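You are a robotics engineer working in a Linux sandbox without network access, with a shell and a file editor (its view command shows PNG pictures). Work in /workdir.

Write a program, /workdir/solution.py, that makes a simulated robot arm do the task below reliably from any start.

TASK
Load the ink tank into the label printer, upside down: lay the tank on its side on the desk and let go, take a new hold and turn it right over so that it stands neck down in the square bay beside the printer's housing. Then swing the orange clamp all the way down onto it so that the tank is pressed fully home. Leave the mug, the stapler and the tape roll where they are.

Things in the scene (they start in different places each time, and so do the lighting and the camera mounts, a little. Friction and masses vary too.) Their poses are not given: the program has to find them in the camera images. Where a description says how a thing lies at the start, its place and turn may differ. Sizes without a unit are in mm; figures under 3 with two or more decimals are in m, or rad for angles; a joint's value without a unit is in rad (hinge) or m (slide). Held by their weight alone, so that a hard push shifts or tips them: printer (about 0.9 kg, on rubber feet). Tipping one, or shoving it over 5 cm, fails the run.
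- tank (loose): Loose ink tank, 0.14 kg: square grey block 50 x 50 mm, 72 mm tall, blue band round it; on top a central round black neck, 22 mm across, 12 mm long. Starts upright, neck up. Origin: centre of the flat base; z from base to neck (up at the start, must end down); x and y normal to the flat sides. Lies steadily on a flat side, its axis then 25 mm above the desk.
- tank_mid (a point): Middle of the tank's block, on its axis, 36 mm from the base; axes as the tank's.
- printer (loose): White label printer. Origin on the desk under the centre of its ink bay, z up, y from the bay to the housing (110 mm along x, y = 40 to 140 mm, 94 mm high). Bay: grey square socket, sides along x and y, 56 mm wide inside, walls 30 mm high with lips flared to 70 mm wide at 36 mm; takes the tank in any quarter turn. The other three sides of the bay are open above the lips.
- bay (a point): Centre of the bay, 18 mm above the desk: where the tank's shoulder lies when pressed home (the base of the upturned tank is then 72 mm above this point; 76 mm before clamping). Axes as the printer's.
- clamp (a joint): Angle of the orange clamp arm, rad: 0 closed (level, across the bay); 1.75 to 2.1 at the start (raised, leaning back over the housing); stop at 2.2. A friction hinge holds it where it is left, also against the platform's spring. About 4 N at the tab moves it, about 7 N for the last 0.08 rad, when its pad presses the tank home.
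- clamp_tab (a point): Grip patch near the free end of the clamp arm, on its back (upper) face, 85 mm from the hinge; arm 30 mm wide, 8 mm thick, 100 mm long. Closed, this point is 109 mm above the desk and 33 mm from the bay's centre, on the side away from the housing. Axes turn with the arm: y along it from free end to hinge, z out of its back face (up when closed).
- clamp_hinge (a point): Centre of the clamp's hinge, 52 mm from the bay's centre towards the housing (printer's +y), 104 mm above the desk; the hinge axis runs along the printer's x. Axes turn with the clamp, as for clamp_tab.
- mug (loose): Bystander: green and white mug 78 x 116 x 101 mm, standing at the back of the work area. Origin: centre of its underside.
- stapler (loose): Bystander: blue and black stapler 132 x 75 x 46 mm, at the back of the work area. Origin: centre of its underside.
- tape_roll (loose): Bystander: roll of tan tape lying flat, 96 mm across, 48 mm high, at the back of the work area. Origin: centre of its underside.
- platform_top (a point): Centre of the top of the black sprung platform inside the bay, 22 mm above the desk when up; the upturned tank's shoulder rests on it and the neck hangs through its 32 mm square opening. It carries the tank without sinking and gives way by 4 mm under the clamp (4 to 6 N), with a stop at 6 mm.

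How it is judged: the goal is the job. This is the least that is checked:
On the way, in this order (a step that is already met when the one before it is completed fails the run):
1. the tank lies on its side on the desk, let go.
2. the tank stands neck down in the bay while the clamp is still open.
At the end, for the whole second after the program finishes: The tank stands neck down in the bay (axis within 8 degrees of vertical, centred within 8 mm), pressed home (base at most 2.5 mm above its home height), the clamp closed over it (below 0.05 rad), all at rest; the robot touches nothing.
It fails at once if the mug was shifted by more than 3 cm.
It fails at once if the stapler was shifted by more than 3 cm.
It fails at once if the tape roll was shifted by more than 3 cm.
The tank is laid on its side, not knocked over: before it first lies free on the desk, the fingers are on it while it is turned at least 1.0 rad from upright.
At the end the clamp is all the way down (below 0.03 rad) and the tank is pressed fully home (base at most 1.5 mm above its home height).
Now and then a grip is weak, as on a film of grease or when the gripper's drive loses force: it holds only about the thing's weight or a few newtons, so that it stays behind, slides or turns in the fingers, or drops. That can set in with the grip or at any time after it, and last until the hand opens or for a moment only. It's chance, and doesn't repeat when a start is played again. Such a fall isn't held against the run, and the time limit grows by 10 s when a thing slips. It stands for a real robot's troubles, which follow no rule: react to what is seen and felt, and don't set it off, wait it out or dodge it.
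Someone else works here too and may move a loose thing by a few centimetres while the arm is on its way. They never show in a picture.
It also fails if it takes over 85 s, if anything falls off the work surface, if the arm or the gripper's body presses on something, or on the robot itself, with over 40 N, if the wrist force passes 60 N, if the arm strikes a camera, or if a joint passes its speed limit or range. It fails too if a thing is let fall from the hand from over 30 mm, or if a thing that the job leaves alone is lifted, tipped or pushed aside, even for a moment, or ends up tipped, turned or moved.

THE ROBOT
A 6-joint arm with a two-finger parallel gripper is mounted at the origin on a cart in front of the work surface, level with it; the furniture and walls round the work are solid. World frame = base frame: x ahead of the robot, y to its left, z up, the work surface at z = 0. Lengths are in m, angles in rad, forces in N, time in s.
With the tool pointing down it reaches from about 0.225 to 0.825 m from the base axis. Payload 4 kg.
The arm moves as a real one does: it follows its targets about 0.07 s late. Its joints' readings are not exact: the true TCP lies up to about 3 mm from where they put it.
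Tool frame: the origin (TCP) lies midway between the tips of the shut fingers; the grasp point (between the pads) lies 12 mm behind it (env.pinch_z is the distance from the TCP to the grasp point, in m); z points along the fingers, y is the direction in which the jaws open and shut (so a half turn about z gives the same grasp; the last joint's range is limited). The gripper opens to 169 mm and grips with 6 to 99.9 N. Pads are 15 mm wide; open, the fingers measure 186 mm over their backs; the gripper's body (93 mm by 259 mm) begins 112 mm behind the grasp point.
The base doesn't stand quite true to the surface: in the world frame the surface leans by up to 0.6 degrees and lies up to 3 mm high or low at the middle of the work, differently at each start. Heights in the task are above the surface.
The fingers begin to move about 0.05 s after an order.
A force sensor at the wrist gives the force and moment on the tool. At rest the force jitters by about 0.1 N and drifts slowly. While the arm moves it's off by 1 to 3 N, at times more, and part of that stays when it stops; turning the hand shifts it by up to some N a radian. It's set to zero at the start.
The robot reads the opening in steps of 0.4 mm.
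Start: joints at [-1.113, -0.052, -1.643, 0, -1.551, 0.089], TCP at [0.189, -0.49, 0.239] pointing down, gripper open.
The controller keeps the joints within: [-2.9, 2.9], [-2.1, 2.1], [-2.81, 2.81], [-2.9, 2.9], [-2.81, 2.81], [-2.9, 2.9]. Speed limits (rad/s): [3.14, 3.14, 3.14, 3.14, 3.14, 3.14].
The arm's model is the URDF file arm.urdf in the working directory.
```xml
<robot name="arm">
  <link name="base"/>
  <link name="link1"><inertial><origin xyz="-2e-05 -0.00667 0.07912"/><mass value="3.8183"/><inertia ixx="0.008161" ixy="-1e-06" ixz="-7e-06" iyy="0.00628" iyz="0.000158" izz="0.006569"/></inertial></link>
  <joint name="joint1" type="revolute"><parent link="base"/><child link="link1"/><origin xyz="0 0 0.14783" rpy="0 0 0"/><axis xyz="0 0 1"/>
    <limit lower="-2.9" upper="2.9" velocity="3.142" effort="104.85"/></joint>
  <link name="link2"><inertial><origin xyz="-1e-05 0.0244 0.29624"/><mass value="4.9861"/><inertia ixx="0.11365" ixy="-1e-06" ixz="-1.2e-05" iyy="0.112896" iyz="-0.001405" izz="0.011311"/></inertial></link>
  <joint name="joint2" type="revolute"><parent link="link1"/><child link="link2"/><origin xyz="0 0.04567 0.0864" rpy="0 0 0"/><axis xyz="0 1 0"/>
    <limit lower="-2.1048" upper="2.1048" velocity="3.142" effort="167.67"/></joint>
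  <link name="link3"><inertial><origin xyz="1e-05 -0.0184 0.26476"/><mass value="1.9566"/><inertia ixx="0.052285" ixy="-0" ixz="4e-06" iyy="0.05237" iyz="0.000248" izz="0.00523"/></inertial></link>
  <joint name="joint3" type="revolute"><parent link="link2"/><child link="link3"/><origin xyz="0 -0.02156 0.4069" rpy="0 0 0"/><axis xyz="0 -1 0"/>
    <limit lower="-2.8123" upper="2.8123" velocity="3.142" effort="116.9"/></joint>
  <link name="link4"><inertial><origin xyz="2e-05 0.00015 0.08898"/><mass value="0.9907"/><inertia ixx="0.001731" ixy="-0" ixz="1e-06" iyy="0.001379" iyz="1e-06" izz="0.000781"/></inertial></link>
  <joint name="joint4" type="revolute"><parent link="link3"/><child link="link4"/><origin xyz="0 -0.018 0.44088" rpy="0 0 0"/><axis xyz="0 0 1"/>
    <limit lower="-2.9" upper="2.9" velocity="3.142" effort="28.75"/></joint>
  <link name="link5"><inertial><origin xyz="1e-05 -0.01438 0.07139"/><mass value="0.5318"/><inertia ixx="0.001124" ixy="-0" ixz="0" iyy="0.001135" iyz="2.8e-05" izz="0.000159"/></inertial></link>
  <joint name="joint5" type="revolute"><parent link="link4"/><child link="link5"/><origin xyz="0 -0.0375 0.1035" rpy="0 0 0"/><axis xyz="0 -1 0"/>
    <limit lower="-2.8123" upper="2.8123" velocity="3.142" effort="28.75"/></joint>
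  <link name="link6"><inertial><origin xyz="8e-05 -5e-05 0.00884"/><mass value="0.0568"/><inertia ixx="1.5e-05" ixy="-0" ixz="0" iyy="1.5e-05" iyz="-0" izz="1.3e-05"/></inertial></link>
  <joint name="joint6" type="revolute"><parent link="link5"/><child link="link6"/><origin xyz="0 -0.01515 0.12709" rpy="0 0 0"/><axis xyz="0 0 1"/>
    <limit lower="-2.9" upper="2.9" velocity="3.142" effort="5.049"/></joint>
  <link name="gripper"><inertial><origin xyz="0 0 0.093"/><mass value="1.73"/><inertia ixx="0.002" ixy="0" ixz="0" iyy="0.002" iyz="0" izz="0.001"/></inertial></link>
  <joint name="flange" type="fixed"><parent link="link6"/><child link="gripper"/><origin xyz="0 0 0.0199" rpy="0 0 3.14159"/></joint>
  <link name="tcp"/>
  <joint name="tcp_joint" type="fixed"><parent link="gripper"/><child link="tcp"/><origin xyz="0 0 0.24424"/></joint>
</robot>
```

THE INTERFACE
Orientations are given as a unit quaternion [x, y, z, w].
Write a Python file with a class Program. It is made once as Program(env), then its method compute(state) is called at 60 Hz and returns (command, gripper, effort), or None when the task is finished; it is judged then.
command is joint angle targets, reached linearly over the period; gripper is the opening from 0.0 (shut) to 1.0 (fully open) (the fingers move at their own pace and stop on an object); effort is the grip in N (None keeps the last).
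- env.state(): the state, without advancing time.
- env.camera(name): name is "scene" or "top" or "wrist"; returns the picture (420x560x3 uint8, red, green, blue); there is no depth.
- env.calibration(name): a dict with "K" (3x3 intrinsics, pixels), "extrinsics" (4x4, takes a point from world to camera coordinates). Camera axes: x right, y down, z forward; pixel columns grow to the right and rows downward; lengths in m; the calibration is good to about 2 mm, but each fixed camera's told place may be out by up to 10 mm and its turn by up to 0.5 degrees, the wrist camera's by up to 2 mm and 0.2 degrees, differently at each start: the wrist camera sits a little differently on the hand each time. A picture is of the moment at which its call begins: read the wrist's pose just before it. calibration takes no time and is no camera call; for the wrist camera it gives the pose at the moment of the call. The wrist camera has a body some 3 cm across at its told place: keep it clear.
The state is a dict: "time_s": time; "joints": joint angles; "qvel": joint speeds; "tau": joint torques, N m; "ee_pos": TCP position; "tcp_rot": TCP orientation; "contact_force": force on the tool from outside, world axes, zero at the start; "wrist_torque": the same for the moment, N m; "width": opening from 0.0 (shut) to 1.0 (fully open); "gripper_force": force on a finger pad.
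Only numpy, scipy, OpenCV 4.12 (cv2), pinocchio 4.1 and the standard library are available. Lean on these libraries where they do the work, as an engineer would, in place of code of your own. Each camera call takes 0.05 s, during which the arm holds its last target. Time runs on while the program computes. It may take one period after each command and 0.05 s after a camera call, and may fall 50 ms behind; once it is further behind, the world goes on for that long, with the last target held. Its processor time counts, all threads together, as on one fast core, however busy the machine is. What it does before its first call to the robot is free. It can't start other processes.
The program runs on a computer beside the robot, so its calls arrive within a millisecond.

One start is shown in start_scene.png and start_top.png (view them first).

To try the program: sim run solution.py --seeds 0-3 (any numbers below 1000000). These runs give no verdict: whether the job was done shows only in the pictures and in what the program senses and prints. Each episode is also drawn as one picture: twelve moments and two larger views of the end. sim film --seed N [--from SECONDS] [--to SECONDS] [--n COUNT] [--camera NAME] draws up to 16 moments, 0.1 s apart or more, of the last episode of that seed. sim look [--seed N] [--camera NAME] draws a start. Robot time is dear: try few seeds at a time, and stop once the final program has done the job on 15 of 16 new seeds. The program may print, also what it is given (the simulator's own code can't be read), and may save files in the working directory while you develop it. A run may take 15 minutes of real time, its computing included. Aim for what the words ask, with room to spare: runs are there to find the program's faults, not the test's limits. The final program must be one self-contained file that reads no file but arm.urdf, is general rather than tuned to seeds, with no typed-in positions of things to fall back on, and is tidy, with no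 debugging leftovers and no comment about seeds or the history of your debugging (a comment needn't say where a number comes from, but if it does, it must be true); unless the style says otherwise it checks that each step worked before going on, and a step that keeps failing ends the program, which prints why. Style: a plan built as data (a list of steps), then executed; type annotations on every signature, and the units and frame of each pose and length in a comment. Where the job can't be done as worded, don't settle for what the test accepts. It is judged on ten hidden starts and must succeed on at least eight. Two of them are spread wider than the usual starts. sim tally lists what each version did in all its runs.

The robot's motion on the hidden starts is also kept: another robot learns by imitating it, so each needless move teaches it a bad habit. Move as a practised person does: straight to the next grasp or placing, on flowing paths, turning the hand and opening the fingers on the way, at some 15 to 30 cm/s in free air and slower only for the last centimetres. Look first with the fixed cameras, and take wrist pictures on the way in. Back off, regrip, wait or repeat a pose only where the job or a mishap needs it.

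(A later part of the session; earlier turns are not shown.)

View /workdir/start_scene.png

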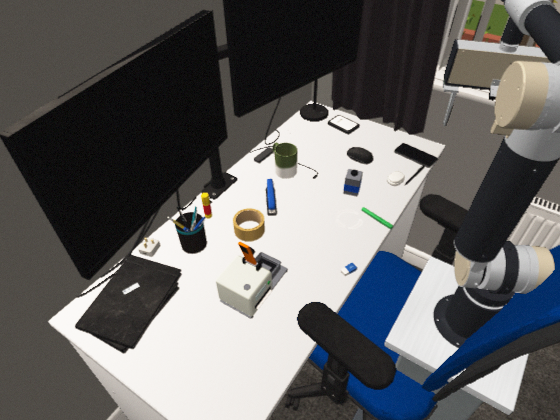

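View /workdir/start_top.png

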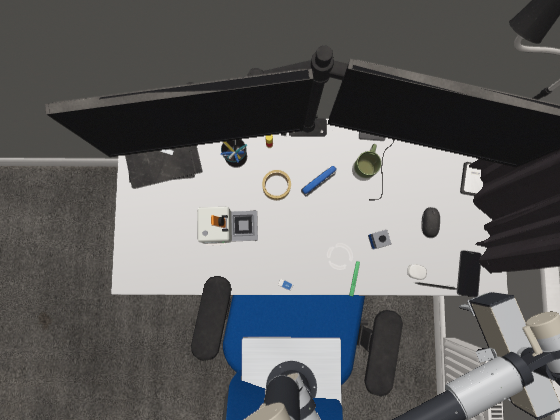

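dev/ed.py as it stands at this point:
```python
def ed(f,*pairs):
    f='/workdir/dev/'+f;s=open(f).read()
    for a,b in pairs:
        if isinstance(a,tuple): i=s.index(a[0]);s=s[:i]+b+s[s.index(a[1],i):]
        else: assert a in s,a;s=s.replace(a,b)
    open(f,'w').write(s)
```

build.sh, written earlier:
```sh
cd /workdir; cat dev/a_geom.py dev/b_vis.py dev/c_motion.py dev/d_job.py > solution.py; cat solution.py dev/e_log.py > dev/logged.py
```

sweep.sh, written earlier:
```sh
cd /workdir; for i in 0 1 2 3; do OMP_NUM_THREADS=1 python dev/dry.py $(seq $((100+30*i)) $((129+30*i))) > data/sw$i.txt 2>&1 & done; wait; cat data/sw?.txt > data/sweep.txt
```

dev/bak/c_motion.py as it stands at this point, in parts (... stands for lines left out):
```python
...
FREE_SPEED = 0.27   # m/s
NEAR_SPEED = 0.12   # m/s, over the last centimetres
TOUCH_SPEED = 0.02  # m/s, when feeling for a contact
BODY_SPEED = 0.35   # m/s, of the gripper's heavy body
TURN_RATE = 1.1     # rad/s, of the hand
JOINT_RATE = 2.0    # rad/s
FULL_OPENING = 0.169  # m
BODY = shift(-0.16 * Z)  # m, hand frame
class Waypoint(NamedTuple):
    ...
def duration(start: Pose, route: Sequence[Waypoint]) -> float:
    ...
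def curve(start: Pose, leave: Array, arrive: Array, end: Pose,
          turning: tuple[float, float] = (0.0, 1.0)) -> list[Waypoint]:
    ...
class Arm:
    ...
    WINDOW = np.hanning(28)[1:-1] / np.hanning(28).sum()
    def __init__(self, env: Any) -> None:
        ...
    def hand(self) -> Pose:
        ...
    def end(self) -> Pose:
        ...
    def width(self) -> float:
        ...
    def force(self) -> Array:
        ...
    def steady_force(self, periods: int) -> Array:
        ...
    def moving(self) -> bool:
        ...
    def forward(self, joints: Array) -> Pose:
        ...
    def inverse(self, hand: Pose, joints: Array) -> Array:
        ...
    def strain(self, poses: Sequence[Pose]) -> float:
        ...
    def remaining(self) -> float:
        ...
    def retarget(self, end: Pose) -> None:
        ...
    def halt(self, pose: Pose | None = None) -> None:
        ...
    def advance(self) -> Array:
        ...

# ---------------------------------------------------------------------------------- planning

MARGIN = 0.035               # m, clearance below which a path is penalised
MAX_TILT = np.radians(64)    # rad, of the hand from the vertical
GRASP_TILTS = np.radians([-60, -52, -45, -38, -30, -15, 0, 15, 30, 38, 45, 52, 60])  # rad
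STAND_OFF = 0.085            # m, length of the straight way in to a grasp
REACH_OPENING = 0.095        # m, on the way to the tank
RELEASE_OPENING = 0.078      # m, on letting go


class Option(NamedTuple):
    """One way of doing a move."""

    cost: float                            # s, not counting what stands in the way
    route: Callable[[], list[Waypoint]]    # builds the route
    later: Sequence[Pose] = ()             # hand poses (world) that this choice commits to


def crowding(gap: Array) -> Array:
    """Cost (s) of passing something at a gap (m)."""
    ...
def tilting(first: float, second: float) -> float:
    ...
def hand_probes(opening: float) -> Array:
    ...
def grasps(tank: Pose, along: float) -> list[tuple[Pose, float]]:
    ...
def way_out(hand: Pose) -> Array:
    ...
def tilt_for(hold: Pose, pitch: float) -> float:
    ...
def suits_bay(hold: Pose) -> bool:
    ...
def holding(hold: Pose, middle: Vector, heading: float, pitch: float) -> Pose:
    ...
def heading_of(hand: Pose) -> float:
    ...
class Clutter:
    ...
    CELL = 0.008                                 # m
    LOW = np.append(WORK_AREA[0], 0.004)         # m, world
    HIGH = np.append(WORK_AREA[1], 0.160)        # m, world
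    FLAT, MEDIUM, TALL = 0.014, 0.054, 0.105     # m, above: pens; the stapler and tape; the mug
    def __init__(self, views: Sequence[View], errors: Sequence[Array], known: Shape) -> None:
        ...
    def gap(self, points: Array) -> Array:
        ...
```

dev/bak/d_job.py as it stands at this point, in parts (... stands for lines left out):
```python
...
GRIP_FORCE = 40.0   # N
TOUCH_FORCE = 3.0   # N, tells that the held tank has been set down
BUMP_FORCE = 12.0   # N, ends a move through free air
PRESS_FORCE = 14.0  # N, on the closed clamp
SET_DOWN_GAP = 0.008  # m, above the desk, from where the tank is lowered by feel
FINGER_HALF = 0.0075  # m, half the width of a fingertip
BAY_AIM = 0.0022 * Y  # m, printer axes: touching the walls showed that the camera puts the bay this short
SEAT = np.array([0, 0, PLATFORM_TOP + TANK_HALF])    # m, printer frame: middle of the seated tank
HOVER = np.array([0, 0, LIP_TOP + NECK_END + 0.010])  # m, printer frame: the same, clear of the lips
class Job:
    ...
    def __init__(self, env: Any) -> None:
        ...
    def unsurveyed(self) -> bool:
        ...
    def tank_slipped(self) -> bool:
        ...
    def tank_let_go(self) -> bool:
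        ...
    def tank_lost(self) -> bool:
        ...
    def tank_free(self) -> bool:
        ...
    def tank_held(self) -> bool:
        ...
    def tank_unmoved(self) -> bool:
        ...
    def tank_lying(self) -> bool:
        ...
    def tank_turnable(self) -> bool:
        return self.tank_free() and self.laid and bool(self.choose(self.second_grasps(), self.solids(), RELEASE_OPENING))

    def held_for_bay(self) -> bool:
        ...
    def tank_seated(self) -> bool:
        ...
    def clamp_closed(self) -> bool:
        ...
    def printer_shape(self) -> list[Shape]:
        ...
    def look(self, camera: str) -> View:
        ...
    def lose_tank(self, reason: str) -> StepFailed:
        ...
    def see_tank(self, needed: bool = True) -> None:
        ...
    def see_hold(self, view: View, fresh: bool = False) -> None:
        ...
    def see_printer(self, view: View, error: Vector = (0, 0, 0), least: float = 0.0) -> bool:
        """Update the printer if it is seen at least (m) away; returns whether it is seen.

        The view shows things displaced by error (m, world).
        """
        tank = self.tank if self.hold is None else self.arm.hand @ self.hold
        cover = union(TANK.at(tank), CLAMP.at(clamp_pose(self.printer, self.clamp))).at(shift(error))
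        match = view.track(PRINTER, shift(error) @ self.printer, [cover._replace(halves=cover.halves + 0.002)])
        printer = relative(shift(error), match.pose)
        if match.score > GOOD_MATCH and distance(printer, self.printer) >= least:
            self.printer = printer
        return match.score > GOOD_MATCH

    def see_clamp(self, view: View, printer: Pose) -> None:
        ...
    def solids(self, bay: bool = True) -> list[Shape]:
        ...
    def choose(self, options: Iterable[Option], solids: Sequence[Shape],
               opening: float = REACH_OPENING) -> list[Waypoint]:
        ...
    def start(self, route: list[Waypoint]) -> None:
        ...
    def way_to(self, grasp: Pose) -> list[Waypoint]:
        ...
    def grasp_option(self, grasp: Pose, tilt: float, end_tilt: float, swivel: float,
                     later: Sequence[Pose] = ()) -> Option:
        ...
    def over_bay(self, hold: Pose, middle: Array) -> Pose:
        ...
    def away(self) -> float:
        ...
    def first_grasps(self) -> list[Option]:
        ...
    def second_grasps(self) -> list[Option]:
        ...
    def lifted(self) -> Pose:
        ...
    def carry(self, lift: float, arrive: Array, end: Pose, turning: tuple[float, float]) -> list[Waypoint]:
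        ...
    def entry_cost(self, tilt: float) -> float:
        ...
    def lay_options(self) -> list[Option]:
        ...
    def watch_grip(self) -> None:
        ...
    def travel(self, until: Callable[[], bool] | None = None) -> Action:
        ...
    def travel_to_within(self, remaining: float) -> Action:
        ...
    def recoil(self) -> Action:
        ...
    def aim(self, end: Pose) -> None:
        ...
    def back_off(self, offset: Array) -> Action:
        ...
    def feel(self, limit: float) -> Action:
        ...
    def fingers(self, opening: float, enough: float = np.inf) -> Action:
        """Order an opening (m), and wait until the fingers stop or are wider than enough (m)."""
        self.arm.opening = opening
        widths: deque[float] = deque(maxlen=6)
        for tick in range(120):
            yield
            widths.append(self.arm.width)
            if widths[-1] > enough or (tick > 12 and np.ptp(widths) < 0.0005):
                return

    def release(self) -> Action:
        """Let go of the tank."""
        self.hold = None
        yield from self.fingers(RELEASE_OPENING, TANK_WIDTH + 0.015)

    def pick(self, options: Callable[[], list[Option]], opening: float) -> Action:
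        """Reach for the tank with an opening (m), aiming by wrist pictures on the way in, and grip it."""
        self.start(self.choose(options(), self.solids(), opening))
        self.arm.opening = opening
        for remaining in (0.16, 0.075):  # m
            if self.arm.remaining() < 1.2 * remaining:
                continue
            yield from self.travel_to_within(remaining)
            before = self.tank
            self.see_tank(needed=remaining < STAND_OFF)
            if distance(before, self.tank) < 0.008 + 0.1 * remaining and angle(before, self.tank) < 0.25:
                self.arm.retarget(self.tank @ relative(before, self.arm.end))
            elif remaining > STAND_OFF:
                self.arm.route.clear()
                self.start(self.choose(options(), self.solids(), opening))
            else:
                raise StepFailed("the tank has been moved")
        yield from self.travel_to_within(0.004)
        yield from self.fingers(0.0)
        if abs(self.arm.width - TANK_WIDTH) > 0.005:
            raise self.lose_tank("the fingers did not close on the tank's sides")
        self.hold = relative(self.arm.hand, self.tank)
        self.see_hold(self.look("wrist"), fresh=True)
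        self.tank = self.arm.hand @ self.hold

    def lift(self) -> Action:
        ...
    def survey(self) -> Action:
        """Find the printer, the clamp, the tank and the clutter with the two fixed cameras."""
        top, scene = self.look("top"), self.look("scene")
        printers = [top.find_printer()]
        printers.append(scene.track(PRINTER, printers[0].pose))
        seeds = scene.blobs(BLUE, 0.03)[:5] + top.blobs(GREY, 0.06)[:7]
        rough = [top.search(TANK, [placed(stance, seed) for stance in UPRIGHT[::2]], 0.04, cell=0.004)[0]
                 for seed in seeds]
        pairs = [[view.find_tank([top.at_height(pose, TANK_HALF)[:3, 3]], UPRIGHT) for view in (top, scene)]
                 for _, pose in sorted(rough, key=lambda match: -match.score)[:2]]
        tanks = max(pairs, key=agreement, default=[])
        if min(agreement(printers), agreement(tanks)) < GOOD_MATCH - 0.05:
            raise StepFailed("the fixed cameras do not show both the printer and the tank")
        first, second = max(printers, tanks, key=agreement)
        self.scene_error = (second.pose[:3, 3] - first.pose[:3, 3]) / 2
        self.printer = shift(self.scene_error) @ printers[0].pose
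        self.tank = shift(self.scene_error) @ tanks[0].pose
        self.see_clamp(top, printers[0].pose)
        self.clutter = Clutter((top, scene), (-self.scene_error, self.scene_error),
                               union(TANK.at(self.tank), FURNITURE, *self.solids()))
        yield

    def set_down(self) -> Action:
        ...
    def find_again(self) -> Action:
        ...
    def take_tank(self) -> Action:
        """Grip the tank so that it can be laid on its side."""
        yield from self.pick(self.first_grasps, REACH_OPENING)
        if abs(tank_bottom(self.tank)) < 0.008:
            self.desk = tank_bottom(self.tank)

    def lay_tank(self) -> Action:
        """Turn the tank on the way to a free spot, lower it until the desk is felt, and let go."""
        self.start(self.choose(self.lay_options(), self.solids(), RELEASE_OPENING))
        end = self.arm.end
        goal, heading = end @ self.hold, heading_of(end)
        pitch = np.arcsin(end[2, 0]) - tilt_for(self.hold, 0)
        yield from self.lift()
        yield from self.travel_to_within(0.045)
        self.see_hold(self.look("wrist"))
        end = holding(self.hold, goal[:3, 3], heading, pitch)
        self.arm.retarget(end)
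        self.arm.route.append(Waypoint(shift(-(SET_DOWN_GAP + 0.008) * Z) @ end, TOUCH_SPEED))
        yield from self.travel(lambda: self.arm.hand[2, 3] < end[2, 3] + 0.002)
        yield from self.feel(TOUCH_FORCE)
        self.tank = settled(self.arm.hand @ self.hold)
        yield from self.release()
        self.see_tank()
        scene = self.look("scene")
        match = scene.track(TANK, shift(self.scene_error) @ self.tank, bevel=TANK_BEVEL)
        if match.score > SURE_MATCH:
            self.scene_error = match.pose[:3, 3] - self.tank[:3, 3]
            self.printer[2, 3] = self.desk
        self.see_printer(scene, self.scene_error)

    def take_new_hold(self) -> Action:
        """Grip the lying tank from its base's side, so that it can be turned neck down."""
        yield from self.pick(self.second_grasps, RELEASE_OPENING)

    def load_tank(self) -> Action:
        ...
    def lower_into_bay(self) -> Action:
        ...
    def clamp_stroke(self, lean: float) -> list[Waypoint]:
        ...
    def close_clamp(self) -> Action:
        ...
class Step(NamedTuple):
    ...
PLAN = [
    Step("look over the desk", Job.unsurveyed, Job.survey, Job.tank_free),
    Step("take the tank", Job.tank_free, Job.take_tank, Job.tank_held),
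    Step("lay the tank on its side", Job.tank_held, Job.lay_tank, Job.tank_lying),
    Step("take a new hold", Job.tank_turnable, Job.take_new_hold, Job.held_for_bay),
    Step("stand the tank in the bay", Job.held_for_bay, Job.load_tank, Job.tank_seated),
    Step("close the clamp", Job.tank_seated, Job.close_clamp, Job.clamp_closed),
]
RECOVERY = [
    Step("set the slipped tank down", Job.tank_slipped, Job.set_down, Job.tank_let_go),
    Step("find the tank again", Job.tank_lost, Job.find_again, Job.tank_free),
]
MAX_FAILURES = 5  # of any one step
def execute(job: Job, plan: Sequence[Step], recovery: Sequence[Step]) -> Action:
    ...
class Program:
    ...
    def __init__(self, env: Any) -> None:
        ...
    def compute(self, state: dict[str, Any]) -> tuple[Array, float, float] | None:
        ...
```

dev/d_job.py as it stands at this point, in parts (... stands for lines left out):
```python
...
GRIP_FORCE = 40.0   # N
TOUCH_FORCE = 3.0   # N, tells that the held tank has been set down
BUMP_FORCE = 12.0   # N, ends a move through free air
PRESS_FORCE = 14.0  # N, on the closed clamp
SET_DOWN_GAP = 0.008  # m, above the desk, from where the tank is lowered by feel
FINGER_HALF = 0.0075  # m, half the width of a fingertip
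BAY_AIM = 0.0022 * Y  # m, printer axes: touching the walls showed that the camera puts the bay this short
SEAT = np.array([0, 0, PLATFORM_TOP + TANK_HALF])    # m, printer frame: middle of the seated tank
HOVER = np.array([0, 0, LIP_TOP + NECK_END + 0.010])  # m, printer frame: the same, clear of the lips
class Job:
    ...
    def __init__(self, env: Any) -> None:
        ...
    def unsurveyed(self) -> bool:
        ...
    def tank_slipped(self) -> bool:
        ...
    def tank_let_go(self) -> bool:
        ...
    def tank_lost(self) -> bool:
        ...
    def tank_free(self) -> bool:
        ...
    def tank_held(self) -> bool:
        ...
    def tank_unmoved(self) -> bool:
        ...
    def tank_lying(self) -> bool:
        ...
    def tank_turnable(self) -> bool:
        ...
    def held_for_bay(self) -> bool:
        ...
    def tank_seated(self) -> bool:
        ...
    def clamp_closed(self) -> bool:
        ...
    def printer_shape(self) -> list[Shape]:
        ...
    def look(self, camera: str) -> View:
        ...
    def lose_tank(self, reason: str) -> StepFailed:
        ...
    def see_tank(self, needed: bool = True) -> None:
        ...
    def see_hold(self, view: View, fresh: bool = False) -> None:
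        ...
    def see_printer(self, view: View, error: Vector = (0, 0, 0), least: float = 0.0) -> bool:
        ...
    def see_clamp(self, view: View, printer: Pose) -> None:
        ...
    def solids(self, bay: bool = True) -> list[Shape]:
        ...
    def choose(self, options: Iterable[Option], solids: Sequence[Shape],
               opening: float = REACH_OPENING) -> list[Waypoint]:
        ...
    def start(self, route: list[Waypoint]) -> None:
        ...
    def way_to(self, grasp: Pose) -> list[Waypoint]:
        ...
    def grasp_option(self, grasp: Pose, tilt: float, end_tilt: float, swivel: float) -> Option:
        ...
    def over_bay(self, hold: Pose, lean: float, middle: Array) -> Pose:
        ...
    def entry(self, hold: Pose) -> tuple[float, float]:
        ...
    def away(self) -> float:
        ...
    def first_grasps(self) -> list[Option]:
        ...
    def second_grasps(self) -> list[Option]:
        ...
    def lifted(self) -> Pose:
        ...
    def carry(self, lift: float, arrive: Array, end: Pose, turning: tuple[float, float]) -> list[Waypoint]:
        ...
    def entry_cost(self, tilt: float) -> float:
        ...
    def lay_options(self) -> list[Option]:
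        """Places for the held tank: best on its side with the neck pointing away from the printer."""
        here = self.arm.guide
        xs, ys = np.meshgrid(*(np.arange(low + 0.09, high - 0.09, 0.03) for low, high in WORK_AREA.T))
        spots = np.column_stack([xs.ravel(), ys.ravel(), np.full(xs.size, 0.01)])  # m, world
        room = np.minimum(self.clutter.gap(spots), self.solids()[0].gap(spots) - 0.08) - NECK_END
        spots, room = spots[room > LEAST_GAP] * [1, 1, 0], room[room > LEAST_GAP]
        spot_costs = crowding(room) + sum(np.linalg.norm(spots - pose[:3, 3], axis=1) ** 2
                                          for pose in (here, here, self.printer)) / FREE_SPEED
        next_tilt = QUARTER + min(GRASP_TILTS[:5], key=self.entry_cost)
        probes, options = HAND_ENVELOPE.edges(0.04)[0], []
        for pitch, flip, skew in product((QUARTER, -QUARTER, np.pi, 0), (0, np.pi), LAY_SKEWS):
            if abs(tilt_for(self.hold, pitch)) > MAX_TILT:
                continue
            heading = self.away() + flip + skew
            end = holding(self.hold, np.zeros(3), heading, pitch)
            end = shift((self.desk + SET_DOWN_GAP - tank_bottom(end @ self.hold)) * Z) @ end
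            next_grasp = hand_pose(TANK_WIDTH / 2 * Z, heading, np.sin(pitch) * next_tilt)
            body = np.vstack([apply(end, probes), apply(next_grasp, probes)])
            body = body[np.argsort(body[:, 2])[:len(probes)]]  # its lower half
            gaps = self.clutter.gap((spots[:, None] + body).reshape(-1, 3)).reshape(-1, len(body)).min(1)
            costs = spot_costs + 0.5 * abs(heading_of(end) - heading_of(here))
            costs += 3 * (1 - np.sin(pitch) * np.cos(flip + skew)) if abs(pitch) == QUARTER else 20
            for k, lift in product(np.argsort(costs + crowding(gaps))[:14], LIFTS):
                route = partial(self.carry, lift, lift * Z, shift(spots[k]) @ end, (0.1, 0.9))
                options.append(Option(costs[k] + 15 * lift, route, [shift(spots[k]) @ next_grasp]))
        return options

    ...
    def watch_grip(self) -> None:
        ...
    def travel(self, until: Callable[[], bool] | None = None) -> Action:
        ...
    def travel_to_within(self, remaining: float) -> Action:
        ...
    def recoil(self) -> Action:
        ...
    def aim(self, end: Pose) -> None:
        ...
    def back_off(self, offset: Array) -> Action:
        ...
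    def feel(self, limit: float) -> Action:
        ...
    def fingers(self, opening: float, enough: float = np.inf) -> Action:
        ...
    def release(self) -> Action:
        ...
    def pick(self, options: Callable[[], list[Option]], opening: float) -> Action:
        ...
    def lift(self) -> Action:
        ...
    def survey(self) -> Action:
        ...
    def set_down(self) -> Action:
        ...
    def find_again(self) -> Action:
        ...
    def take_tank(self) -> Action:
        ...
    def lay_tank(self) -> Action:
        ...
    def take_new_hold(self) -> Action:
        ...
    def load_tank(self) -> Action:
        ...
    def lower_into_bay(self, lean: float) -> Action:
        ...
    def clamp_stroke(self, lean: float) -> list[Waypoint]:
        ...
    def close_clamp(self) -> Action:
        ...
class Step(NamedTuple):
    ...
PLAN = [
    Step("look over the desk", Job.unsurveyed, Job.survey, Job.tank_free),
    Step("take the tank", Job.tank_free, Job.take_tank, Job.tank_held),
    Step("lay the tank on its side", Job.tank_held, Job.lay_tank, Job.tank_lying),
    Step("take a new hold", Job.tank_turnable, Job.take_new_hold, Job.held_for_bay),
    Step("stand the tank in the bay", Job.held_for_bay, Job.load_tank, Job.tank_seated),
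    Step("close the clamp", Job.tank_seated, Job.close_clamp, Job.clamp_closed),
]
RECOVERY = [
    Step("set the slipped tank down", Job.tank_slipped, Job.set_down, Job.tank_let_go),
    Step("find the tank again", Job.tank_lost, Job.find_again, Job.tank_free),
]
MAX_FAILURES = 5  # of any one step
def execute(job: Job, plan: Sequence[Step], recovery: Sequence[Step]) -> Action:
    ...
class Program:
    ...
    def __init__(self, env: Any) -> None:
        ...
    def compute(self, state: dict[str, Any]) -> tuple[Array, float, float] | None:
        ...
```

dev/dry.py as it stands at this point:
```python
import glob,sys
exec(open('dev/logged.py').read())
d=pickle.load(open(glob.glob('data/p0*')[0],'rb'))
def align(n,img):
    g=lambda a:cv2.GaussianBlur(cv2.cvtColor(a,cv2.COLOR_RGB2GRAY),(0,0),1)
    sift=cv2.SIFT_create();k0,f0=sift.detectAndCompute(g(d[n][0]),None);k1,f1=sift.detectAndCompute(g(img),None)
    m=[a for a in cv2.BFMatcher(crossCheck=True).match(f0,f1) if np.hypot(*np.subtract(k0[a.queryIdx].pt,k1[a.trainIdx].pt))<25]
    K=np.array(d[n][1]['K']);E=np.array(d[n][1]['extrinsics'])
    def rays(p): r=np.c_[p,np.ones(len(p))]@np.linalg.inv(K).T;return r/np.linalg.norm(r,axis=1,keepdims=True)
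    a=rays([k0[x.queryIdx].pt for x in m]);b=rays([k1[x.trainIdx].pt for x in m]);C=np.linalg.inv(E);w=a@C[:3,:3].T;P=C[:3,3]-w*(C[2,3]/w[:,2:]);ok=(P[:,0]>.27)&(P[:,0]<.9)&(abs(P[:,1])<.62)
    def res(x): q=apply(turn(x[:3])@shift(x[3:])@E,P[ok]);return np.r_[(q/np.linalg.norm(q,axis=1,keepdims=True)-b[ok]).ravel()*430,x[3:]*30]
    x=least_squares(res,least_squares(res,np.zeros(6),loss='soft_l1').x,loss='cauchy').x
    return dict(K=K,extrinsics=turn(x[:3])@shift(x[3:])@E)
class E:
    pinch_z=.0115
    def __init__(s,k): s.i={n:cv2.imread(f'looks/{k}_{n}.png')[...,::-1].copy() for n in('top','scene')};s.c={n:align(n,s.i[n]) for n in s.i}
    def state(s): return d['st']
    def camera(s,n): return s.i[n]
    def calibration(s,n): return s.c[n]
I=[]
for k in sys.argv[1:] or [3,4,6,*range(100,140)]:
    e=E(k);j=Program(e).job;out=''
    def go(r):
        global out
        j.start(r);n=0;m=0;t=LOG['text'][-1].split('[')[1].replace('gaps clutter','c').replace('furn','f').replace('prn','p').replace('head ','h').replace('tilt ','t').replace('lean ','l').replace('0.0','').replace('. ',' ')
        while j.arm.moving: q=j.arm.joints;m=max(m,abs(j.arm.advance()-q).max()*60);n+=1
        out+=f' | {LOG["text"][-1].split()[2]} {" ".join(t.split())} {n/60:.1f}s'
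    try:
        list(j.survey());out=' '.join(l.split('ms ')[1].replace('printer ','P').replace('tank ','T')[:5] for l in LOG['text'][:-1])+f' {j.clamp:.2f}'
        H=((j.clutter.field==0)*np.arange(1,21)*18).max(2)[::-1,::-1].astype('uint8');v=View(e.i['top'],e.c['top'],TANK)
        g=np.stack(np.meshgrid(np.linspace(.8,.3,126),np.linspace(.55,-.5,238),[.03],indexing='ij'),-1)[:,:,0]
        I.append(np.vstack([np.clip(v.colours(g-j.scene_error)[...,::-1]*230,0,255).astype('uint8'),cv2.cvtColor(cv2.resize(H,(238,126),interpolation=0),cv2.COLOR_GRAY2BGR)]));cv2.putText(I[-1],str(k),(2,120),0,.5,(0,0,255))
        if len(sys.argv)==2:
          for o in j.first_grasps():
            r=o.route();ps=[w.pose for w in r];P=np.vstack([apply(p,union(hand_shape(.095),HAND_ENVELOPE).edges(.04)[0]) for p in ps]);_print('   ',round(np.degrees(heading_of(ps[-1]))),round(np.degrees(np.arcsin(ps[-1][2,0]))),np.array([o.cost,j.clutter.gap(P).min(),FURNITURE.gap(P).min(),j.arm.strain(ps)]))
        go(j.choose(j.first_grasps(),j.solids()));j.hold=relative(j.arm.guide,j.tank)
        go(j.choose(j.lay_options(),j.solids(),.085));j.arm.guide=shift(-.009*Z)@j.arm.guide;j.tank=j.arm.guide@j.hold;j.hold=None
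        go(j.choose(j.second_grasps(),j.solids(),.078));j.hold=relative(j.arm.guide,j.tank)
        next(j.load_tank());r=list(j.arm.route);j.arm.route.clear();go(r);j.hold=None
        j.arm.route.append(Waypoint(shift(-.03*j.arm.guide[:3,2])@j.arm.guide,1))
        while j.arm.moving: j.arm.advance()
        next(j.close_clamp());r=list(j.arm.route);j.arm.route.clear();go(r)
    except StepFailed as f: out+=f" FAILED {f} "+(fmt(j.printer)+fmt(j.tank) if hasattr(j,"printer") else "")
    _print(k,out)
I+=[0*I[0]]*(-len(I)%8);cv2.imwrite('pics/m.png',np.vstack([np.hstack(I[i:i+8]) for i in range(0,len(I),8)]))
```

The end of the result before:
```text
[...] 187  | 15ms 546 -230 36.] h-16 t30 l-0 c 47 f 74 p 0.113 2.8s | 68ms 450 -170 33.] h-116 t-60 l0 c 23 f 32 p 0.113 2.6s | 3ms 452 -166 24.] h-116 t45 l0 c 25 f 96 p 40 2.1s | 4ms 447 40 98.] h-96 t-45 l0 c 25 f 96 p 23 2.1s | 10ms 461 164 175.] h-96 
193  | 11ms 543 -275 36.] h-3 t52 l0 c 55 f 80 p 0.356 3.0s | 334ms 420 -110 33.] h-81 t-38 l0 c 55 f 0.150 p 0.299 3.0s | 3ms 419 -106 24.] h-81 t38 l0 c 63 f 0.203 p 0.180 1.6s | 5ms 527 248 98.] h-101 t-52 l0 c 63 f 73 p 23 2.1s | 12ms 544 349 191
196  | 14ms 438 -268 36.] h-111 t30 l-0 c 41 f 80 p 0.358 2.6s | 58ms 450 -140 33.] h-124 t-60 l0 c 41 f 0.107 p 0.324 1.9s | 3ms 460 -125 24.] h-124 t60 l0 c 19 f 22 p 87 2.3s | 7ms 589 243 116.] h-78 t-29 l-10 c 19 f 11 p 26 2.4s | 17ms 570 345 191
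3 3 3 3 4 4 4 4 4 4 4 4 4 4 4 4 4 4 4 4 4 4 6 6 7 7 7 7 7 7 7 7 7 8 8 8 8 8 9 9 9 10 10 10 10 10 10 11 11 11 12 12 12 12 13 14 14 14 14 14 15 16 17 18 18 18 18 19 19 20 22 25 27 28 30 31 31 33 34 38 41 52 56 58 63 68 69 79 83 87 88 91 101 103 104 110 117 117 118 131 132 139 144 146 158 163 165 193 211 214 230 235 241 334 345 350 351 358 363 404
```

```bash
cd /workdir; for k in 125 181 162; do OMP_NUM_THREADS=1 python dev/dry.py $k | awk '$0!~/inf/' | cut -c1-90; done; python - <<E
import cv2,numpy as np
I=[cv2.resize(cv2.imread(f'looks/{k}_top.png')[110:320,180:490],None,fx=1.6,fy=1.6,interpolation=cv2.INTER_CUBIC) for k in (125,181,162,144,129,166)]
cv2.imwrite('pics/m.png',np.vstack([np.hstack(I[:3]),np.hstack(I[3:])]))
E
```

View /workdir/pics/m.png

```text
    89 -60 [10.3459  0.0066 -0.0352  0.    ]
    89 -60 [11.8459  0.038  -0.0352  0.    ]
    89 -52 [ 9.9054  0.0411 -0.0122  0.    ]
    89 -52 [11.4054  0.0535 -0.0122  0.    ]
    89 -45 [9.7772 0.0446 0.0021 0.    ]
    89 -45 [11.2772  0.0542  0.0021  0.    ]
    89 -38 [9.8889 0.05   0.0055 0.    ]
    89 -38 [11.3889  0.0554  0.0055  0.    ]
    89 -30 [10.3105  0.0569  0.0095  0.    ]
    89 -30 [11.8105  0.0571  0.0095  0.    ]
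    89 30 [10.3094  0.     -0.0238  0.    ]
    89 30 [11.8094  0.0126 -0.0249  0.    ]
    89 38 [ 9.8875  0.     -0.0287  0.    ]
    89 38 [11.3875  0.0011 -0.0287  0.    ]
    89 45 [ 9.7755  0.     -0.0293  0.    ]
    89 45 [11.2755  0.     -0.0297  0.    ]
    89 52 [ 9.9035  0.     -0.0557  0.    ]
    89 52 [11.4035  0.     -0.0555  0.    ]
    89 60 [10.3437  0.     -0.0941  0.    ]
    89 60 [11.8437  0.     -0.0939  0.    ]
    -91 -60 [11.8762  0.     -0.0931  0.    ]
    -91 -60 [13.3521  0.     -0.0929  0.    ]
    -91 -52 [11.4473  0.     -0.0546  0.    ]
    -91 -52 [12.9232  0.     -0.0544  0.    ]
    -91 -45 [11.3279  0.     -0.0293  0.    ]
    -91 -45 [12.8038  0.0023 -0.0297  0.    ]
    -91 -38 [11.4473  0.     -0.0287  0.    ]
    -91 -38 [12.9232  0.0042 -0.0287  0.    ]
    -91 -30 [11.8762  0.0146 -0.0238  0.    ]
    -91 -30 [13.3521  0.0126 -0.0249  0.    ]
    -91 30 [7.6883 0.0569 0.0095 0.    ]
    -91 30 [9.1642 0.0571 0.0095 0.    ]
    -91 38 [7.2594 0.05   0.0055 0.    ]
    -91 38 [8.7353 0.0554 0.0055 0.    ]
    -91 45 [7.1399 0.0446 0.0021 0.    ]
    -91 45 [8.6159 0.0542 0.0021 0.    ]
    -91 52 [7.2594 0.0288 0.0019 0.    ]
    -91 52 [8.7353 0.0535 0.0019 0.    ]
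    -91 60 [7.6883 0.0028 0.0051 0.    ]
    -91 60 [9.1642 0.0282 0.0014 0.    ]
    -1 -38 [10.3477  0.0163 -0.0496  0.8356]
    -1 -38 [11.8236  0.014  -0.0498  1.0674]
    -1 -30 [10.7766  0.0162 -0.0494  0.    ]
    -1 -30 [12.2525  0.0139 -0.0495  0.    ]
    -1 30 [8.7878 0.0012 0.0738 0.171 ]
    -1 30 [10.2637  0.0019  0.0738  0.    ]
    -1 38 [8.3589 0.     0.0772 1.0329]
    -1 38 [9.8348 0.0017 0.0772 0.8281]
    -1 45 [8.2395 0.0007 0.0801 1.4913]
    -1 45 [9.7154 0.0018 0.0801 1.3569]
    -1 52 [8.3589 0.0018 0.0831 1.3383]
    -1 52 [9.8348 0.0006 0.0831 1.3455]
125 P0.86 P0.84 0.95  0.96  0.95  0.96  1.78 | 59ms 611 -172 36.] h-91 t30 l-0 c 59 f 09 p
    157 -38 [10.2042  0.006   0.0442  1.7454]
    157 -38 [11.7042  0.0068  0.0442  1.4831]
    -23 -30 [11.1096  0.0174 -0.0495  0.    ]
    -23 -30 [12.5844  0.0159 -0.0495  0.    ]
    -23 30 [8.2796 0.0059 0.0702 0.5289]
    -23 30 [9.7545 0.0069 0.0702 0.2929]
    -23 38 [7.8507 0.006  0.0738 1.7454]
    -23 38 [9.3256 0.0068 0.0738 1.4831]
    -113 -60 [12.2091  0.     -0.1117  0.    ]
    -113 -60 [13.684   0.     -0.1114  0.    ]
    -113 -52 [11.7802  0.     -0.0781  0.    ]
    -113 -52 [13.2551  0.     -0.0778  0.    ]
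    -113 -45 [11.6608  0.     -0.0405  0.    ]
    -113 -45 [13.1357  0.0024 -0.0403  0.    ]
    -113 -38 [11.7802  0.      0.0009  0.    ]
    -113 -38 [13.2551  0.0191  0.0011  0.    ]
    -113 -30 [12.2091  0.0161  0.0079  0.    ]
    -113 -30 [13.684   0.0267  0.0057  0.    ]
    -113 30 [ 7.8109  0.0662 -0.0288  0.    ]
    -113 30 [ 9.2858  0.0689 -0.0288  0.    ]
    -113 38 [ 7.382   0.0661 -0.0408  0.    ]
    -113 38 [ 8.8569  0.0679 -0.0408  0.    ]
    -113 45 [ 7.2626  0.0552 -0.0492  0.    ]
    -113 45 [ 8.7375  0.0663 -0.0491  0.    ]
    -113 52 [ 7.382   0.0306 -0.0499  0.    ]
    -113 52 [ 8.8569  0.0564 -0.0499  0.    ]
    -113 60 [ 7.8109  0.0121 -0.0489  0.    ]
    -113 60 [ 9.2858  0.0286 -0.0491  0.    ]
    67 -60 [10.2534  0.0213 -0.0485  0.    ]
    67 -60 [11.7534  0.0442 -0.0484  0.    ]
    67 -52 [ 9.8008  0.0615 -0.0499  0.    ]
    67 -52 [11.3008  0.0657 -0.0499  0.    ]
    67 -45 [ 9.6631  0.0662 -0.0492  0.    ]
    67 -45 [11.1631  0.0663 -0.0491  0.    ]
    67 -38 [ 9.7667  0.0661 -0.0426  0.    ]
    67 -38 [11.2667  0.0679 -0.0425  0.    ]
    67 -30 [10.1807  0.0662 -0.0288  0.    ]
    67 -30 [11.6807  0.0689 -0.0288  0.    ]
    67 30 [9.5491 0.     0.0098 0.    ]
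    67 30 [11.0491  0.0267  0.0077  0.    ]
    67 38 [9.135  0.     0.0075 0.    ]
    67 38 [10.635   0.0012  0.0076  0.    ]
    67 45 [ 9.0312  0.     -0.0332  0.    ]
    67 45 [10.5312  0.     -0.033   0.    ]
    67 52 [ 9.1688  0.     -0.0691  0.    ]
    67 52 [10.6688  0.     -0.0689  0.    ]
    67 60 [ 9.6212  0.     -0.0977  0.    ]
    67 60 [11.1212  0.     -0.0976  0.    ]
181 P0.88 P0.77 0.97  0.95  0.97  0.95  2.10 | 85ms 612 -218 54.] h67 t30 l-0 c 21 f 08 p 
    -178 -60 [14.6237  0.0118  0.033   0.0883]
    -178 -52 [12.7191  0.014   0.0307  0.7845]
    -178 -52 [14.1948  0.0114  0.0306  0.7693]
    -178 -45 [12.5997  0.0116  0.0345  0.9728]
    -178 -45 [14.0754  0.0121  0.0345  0.8589]
    -178 -38 [12.7191  0.0118  0.0383  0.6677]
    -178 -38 [14.1948  0.0114  0.0383  0.4905]
    -178 -30 [13.148   0.012   0.0427  0.    ]
    -178 -30 [14.6237  0.0118  0.0427  0.    ]
    2 -30 [10.9489  0.031  -0.0499  0.    ]
    2 -30 [12.4246  0.0269 -0.05    0.0951]
    2 30 [8.5851 0.012  0.0694 0.    ]
    2 30 [10.0608  0.0118  0.0694  0.    ]
    2 38 [8.1562 0.0118 0.0728 0.6677]
    2 38 [9.6319 0.0114 0.0728 0.4905]
    2 45 [8.0368 0.0116 0.0758 0.9728]
    2 45 [9.5125 0.0121 0.0758 0.8589]
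    2 52 [8.1562 0.014  0.0787 0.7845]
    2 52 [9.6319 0.0114 0.0787 0.7693]
    2 60 [10.0608  0.0118  0.082   0.0883]
    -88 -60 [12.0484  0.     -0.1147  0.    ]
    -88 -60 [13.5242  0.     -0.1149  0.    ]
    -88 -52 [11.6195  0.     -0.0905  0.    ]
    -88 -52 [13.0953  0.     -0.0903  0.    ]
    -88 -45 [11.5001  0.     -0.0507  0.    ]
    -88 -45 [12.9759  0.0023 -0.0505  0.    ]
    -88 -38 [11.6195  0.     -0.0487  0.    ]
    -88 -38 [13.0953  0.0207 -0.0489  0.    ]
    -88 -30 [12.0484  0.016  -0.0487  0.    ]
    -88 -30 [13.5242  0.0288 -0.0487  0.    ]
    -88 30 [ 7.6502  0.0524 -0.0001  0.    ]
    -88 30 [ 9.126   0.0644 -0.0001  0.    ]
    -88 38 [ 7.2213  0.0457 -0.0029  0.    ]
    -88 38 [ 8.6971  0.0619 -0.003   0.    ]
    -88 45 [ 7.1019  0.0391 -0.003   0.    ]
    -88 45 [ 8.5776  0.0566 -0.0056  0.    ]
    -88 52 [ 7.2213  0.0134 -0.0039  0.    ]
    -88 52 [ 8.6971  0.0494 -0.0057  0.    ]
    -88 60 [7.6502 0.     0.0004 0.    ]
    -88 60 [ 9.126   0.0115 -0.0044  0.    ]
    92 -60 [10.3528  0.0211 -0.0377  0.    ]
    92 -60 [11.8528  0.0424 -0.0377  0.    ]
    92 -52 [ 9.9136  0.0346 -0.0158  0.    ]
    92 -52 [11.4136  0.0521 -0.0157  0.    ]
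    92 -45 [ 9.7862  0.0391 -0.003   0.    ]
    92 -45 [11.2862  0.0566 -0.0056  0.    ]
    92 -38 [ 9.8987  0.0457 -0.0029  0.    ]
    92 -38 [11.3987  0.0619 -0.003   0.    ]
    92 -30 [10.321   0.0524 -0.0001  0.    ]
    92 -30 [11.821   0.0644 -0.0034  0.    ]
    92 30 [10.1552  0.     -0.0487  0.    ]
    92 30 [11.6552  0.0288 -0.0487  0.    ]
    92 38 [ 9.7326  0.     -0.0482  0.    ]
    92 38 [11.2326  0.0011 -0.0489  0.    ]
    92 45 [ 9.6198  0.     -0.0505  0.    ]
    92 45 [11.1198  0.     -0.0503  0.    ]
    92 52 [ 9.7469  0.     -0.0903  0.    ]
    92 52 [11.2469  0.     -0.0901  0.    ]
    92 60 [10.1859  0.     -0.1147  0.    ]
    92 60 [11.6859  0.     -0.1149  0.    ]
162 P0.89 P0.79 0.97  0.95  0.97  0.95  1.63 | 62ms 631 -209 36.] h2 t52 l0 c 16 f 79 p 0.
```

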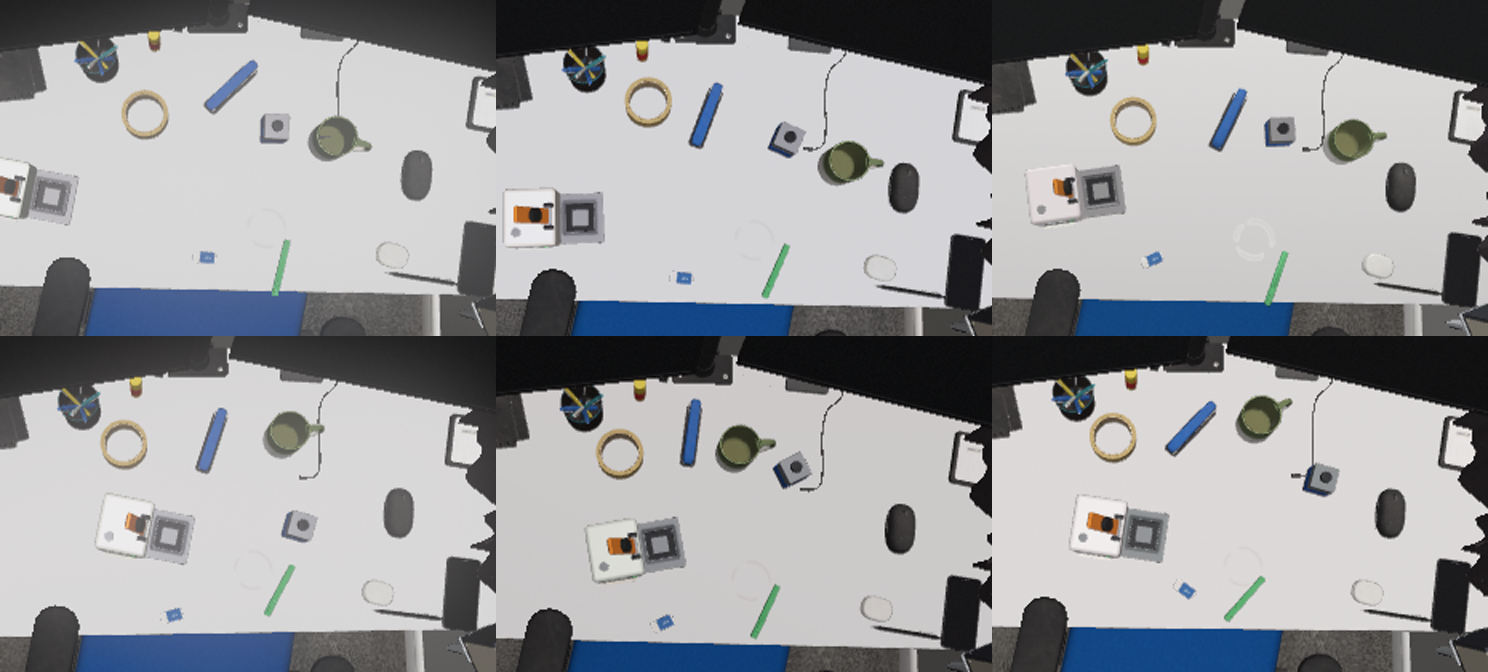

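```bash
cd /workdir/dev; python - <<'E'
from ed import ed
ed('c_motion.py',(("REACH_OPENING = ","\n\n\nclass Option"),"OPENING = 0.076              # m, of the fingers round the tank"))
ed('d_job.py',("self.solids(), RELEASE_OPENING)","self.solids())"),
("grasps, REACH_OPENING)","grasps)"),("grasps, RELEASE_OPENING)","grasps)"),
("self.solids(), opening)","self.solids())"),
("list[Option]], opening: float) -> Action:\n        \"\"\"Reach for the tank with an opening (m), aiming","list[Option]]) -> Action:\n        \"\"\"Reach for the tank, aiming"),
("        self.arm.opening = opening\n        for remaining","        self.arm.opening = OPENING\n        for remaining"),
("REACH_OPENING","OPENING"),("RELEASE_OPENING","OPENING"),
("""            gaps = self.clutter.gap((spots[:, None] + body).reshape(-1, 3)).reshape(-1, len(body)).min(1)
""","""            gaps = self.clutter.gap((spots[:, None] + body).reshape(-1, 3)).reshape(-1, len(body)).min(1)
            gaps = np.minimum(gaps, self.solids()[0].gap(spots + (next_grasp @ BODY)[:3, 3]) - 0.06)
"""),
("""        if match.score > GOOD_MATCH and distance(printer, self.printer) >= least:
            self.printer = printer
        return match.score > GOOD_MATCH""","""        moved = distance(printer, self.printer)  # m
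        seen = match.score > (GOOD_MATCH if moved < 0.008 else FAIR_MATCH)
        if seen and moved >= least:
            self.printer = printer
        return seen"""))
E
sh build.sh; cd ..; sed -i 's/,\.085))/))/; s/,\.078))/))/; s/hand_shape(.095)/hand_shape(OPENING)/' dev/dry.py; sh dev/sweep.sh;  grep -E "FAILED|Error|[cfp] (0[0-9]|1[0-7]|-)|c 2[0-2]|33.\] h[0-9]" data/sweep.txt | cut -c1-4,45-270; awk -F'|' '{split($3,a," ");print a[1]+0}' data/sweep.txt | sort -n | tr '\n' ' '
```

```text
106  | 26ms 582 -142 36.] h-7 t30 l0 c 72 f 78 p 0.174 3.1s | 12ms 480 -80 33.] h-92 t-60 l0 c 33 f 61 p 0.174 2.5s | 2ms 480 -76 24.] h-92 t38 l0 c 54 f 0.129 p 0.111 2.0s | 6ms 582 188 98.] h-92 t-52 l0 c 54 f 33 p 23 2.1s | 17m
125  | 66ms 611 -172 54.] h-1 t45 l0 c 16 f 80 p 0.286 3.1s | 243ms 513 22 33.] h-79 t-45 l0 c 16 f 55 p 0.187 3.0s | 3ms 509 44 24.] h-79 t38 l0 c 40 f 77 p 73 1.8s | 4ms 471 282 98.] h-99 t-52 l0 c 40 f 75 p 23 2.1s | 10ms 488 3
129  | 8ms 632 -236 36.] h26 t38 l0 c 43 f 70 p 0.164 3.0s | 336ms 450 -290 33.] h55 t-52 l0 c 36 f 45 p 98 2.1s | 4ms 448 -293 24.] h55 t38 l0 c 29 f 33 p 0.234 1.9s | 4ms 475 29 100.] h-79 t-52 l-5 c 29 f 33 p 23 3.1s | 10ms 455
133  | 3ms 535 -192 36.] h-95 t45 l0 c 49 f 67 p 0.112 3.1s | 3ms 480 -80 33.] h-88 t-45 l0 c 39 f 89 p 0.112 1.9s | 2ms 480 -76 24.] h-88 t30 l0 c 42 f 0.141 p 83 1.6s | 5ms 597 118 98.] h-88 t-60 l0 c 42 f 30 p 24 2.1s | 14ms 58
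144  | 15ms 496 -248 36.] h-17 t30 l0 c 81 f 76 p 0.113 2.6s | 343ms 420 -320 33.] h58 t-60 l0 c 09 f 64 p 71 2.4s | 5ms 418 -323 24.] h58 t30 l0 c 59 f 29 p 0.273 1.9s | 5ms 485 16 98.] h-102 t-60 l0 c 59 f 29 p 24 3.5s | 10ms 50
150  | 70ms 637 -188 36.] h-1 t30 l-0 c 20 f 71 p 0.177 3.2s | 139ms 420 -80 33.] h-94 t-60 l0 c 20 f 71 p 0.165 2.6s | 3ms 420 -76 24.] h-94 t38 l0 c 76 f 0.172 p 72 2.0s | 4ms 495 141 98.] h-94 t-52 l0 c 76 f 0.126 p 23 2.0s | 1
153  | 59ms 636 -288 54.] h6 t30 l0 c 10 f 63 p 0.336 3.0s | 254ms 439 -124 33.] h-126 t-60 l0 c 10 f 48 p 0.232 3.3s | 4ms 452 -107 24.] h-126 t38 l0 c 61 f 74 p 0.114 2.0s | 5ms 496 192 98.] h-81 t-52 l0 c 61 f 74 p 23 2.2s | 10
162  | 50ms 631 -209 36.] h2 t30 l0 c 20 f 69 p 0.220 3.1s | 56ms 420 -50 33.] h-82 t-60 l0 c 20 f 60 p 0.139 2.5s | 4ms 419 -46 24.] h-82 t38 l0 c 57 f 0.177 p 66 2.0s | 5ms 508 161 98.] h-82 t-52 l0 c 57 f 87 p 23 2.0s | 9ms 495
166  | 33ms 586 -312 54.] h-16 t30 l0 c 55 f 65 p 0.194 2.8s | 398ms 399 -274 33.] h62 t-60 l0 c 34 f 64 p 58 2.5s | 5ms 388 -294 24.] h62 t30 l0 c 54 f 54 p 0.278 1.9s | 5ms 474 49 98.] h-98 t-60 l0 c 52 f 54 p 24 3.5s | 10ms 492
179  | 32ms 584 -331 54.] h-26 t30 l0 c 56 f 64 p 0.282 2.8s | 114ms 410 -65 33.] h-122 t-60 l0 c 38 f 79 p 0.193 2.7s | 2ms 422 -47 24.] h-122 t38 l0 c 44 f 0.110 p 84 2.0s | 4ms 610 126 98.] h-102 t-52 l0 c 40 f 34 p 23 2.1s | 1
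181  | 81ms 612 -218 36.] h-23 t38 l-0 c 21 f 74 p 0.232 3.0s | 120ms 480 -20 33.] h-67 t-52 l0 c 21 f 42 p 0.145 2.1s | 3ms 478 -16 24.] h-67 t38 l0 c 75 f 0.142 p 66 1.9s | 4ms 452 196 98.] h-87 t-52 l0 c 75 f 0.125 p 23 2.1s | 
196  | 14ms 438 -268 36.] h-111 t30 l-0 c 41 f 80 p 0.358 2.6s | 51ms 450 -140 33.] h-124 t-60 l0 c 41 f 0.107 p 0.324 1.9s | 3ms 460 -125 24.] h-124 t60 l0 c 19 f 22 p 87 2.3s | 6ms 589 243 116.] h-78 t-29 l-10 c 19 f 11 p 26 2.4
3 3 3 3 3 3 3 3 3 3 3 3 4 4 4 4 4 4 4 4 4 6 6 6 6 6 6 7 7 7 7 7 7 7 7 7 7 7 8 9 9 9 9 9 9 10 11 12 12 12 12 12 12 13 13 13 13 14 14 14 14 15 17 17 17 18 18 19 20 20 20 21 22 24 25 26 26 27 27 31 31 34 42 47 48 49 51 56 57 57 68 69 77 77 80 83 97 102 102 109 114 115 118 120 124 128 139 143 145 149 207 243 248 254 260 281 336 343 347 398
```

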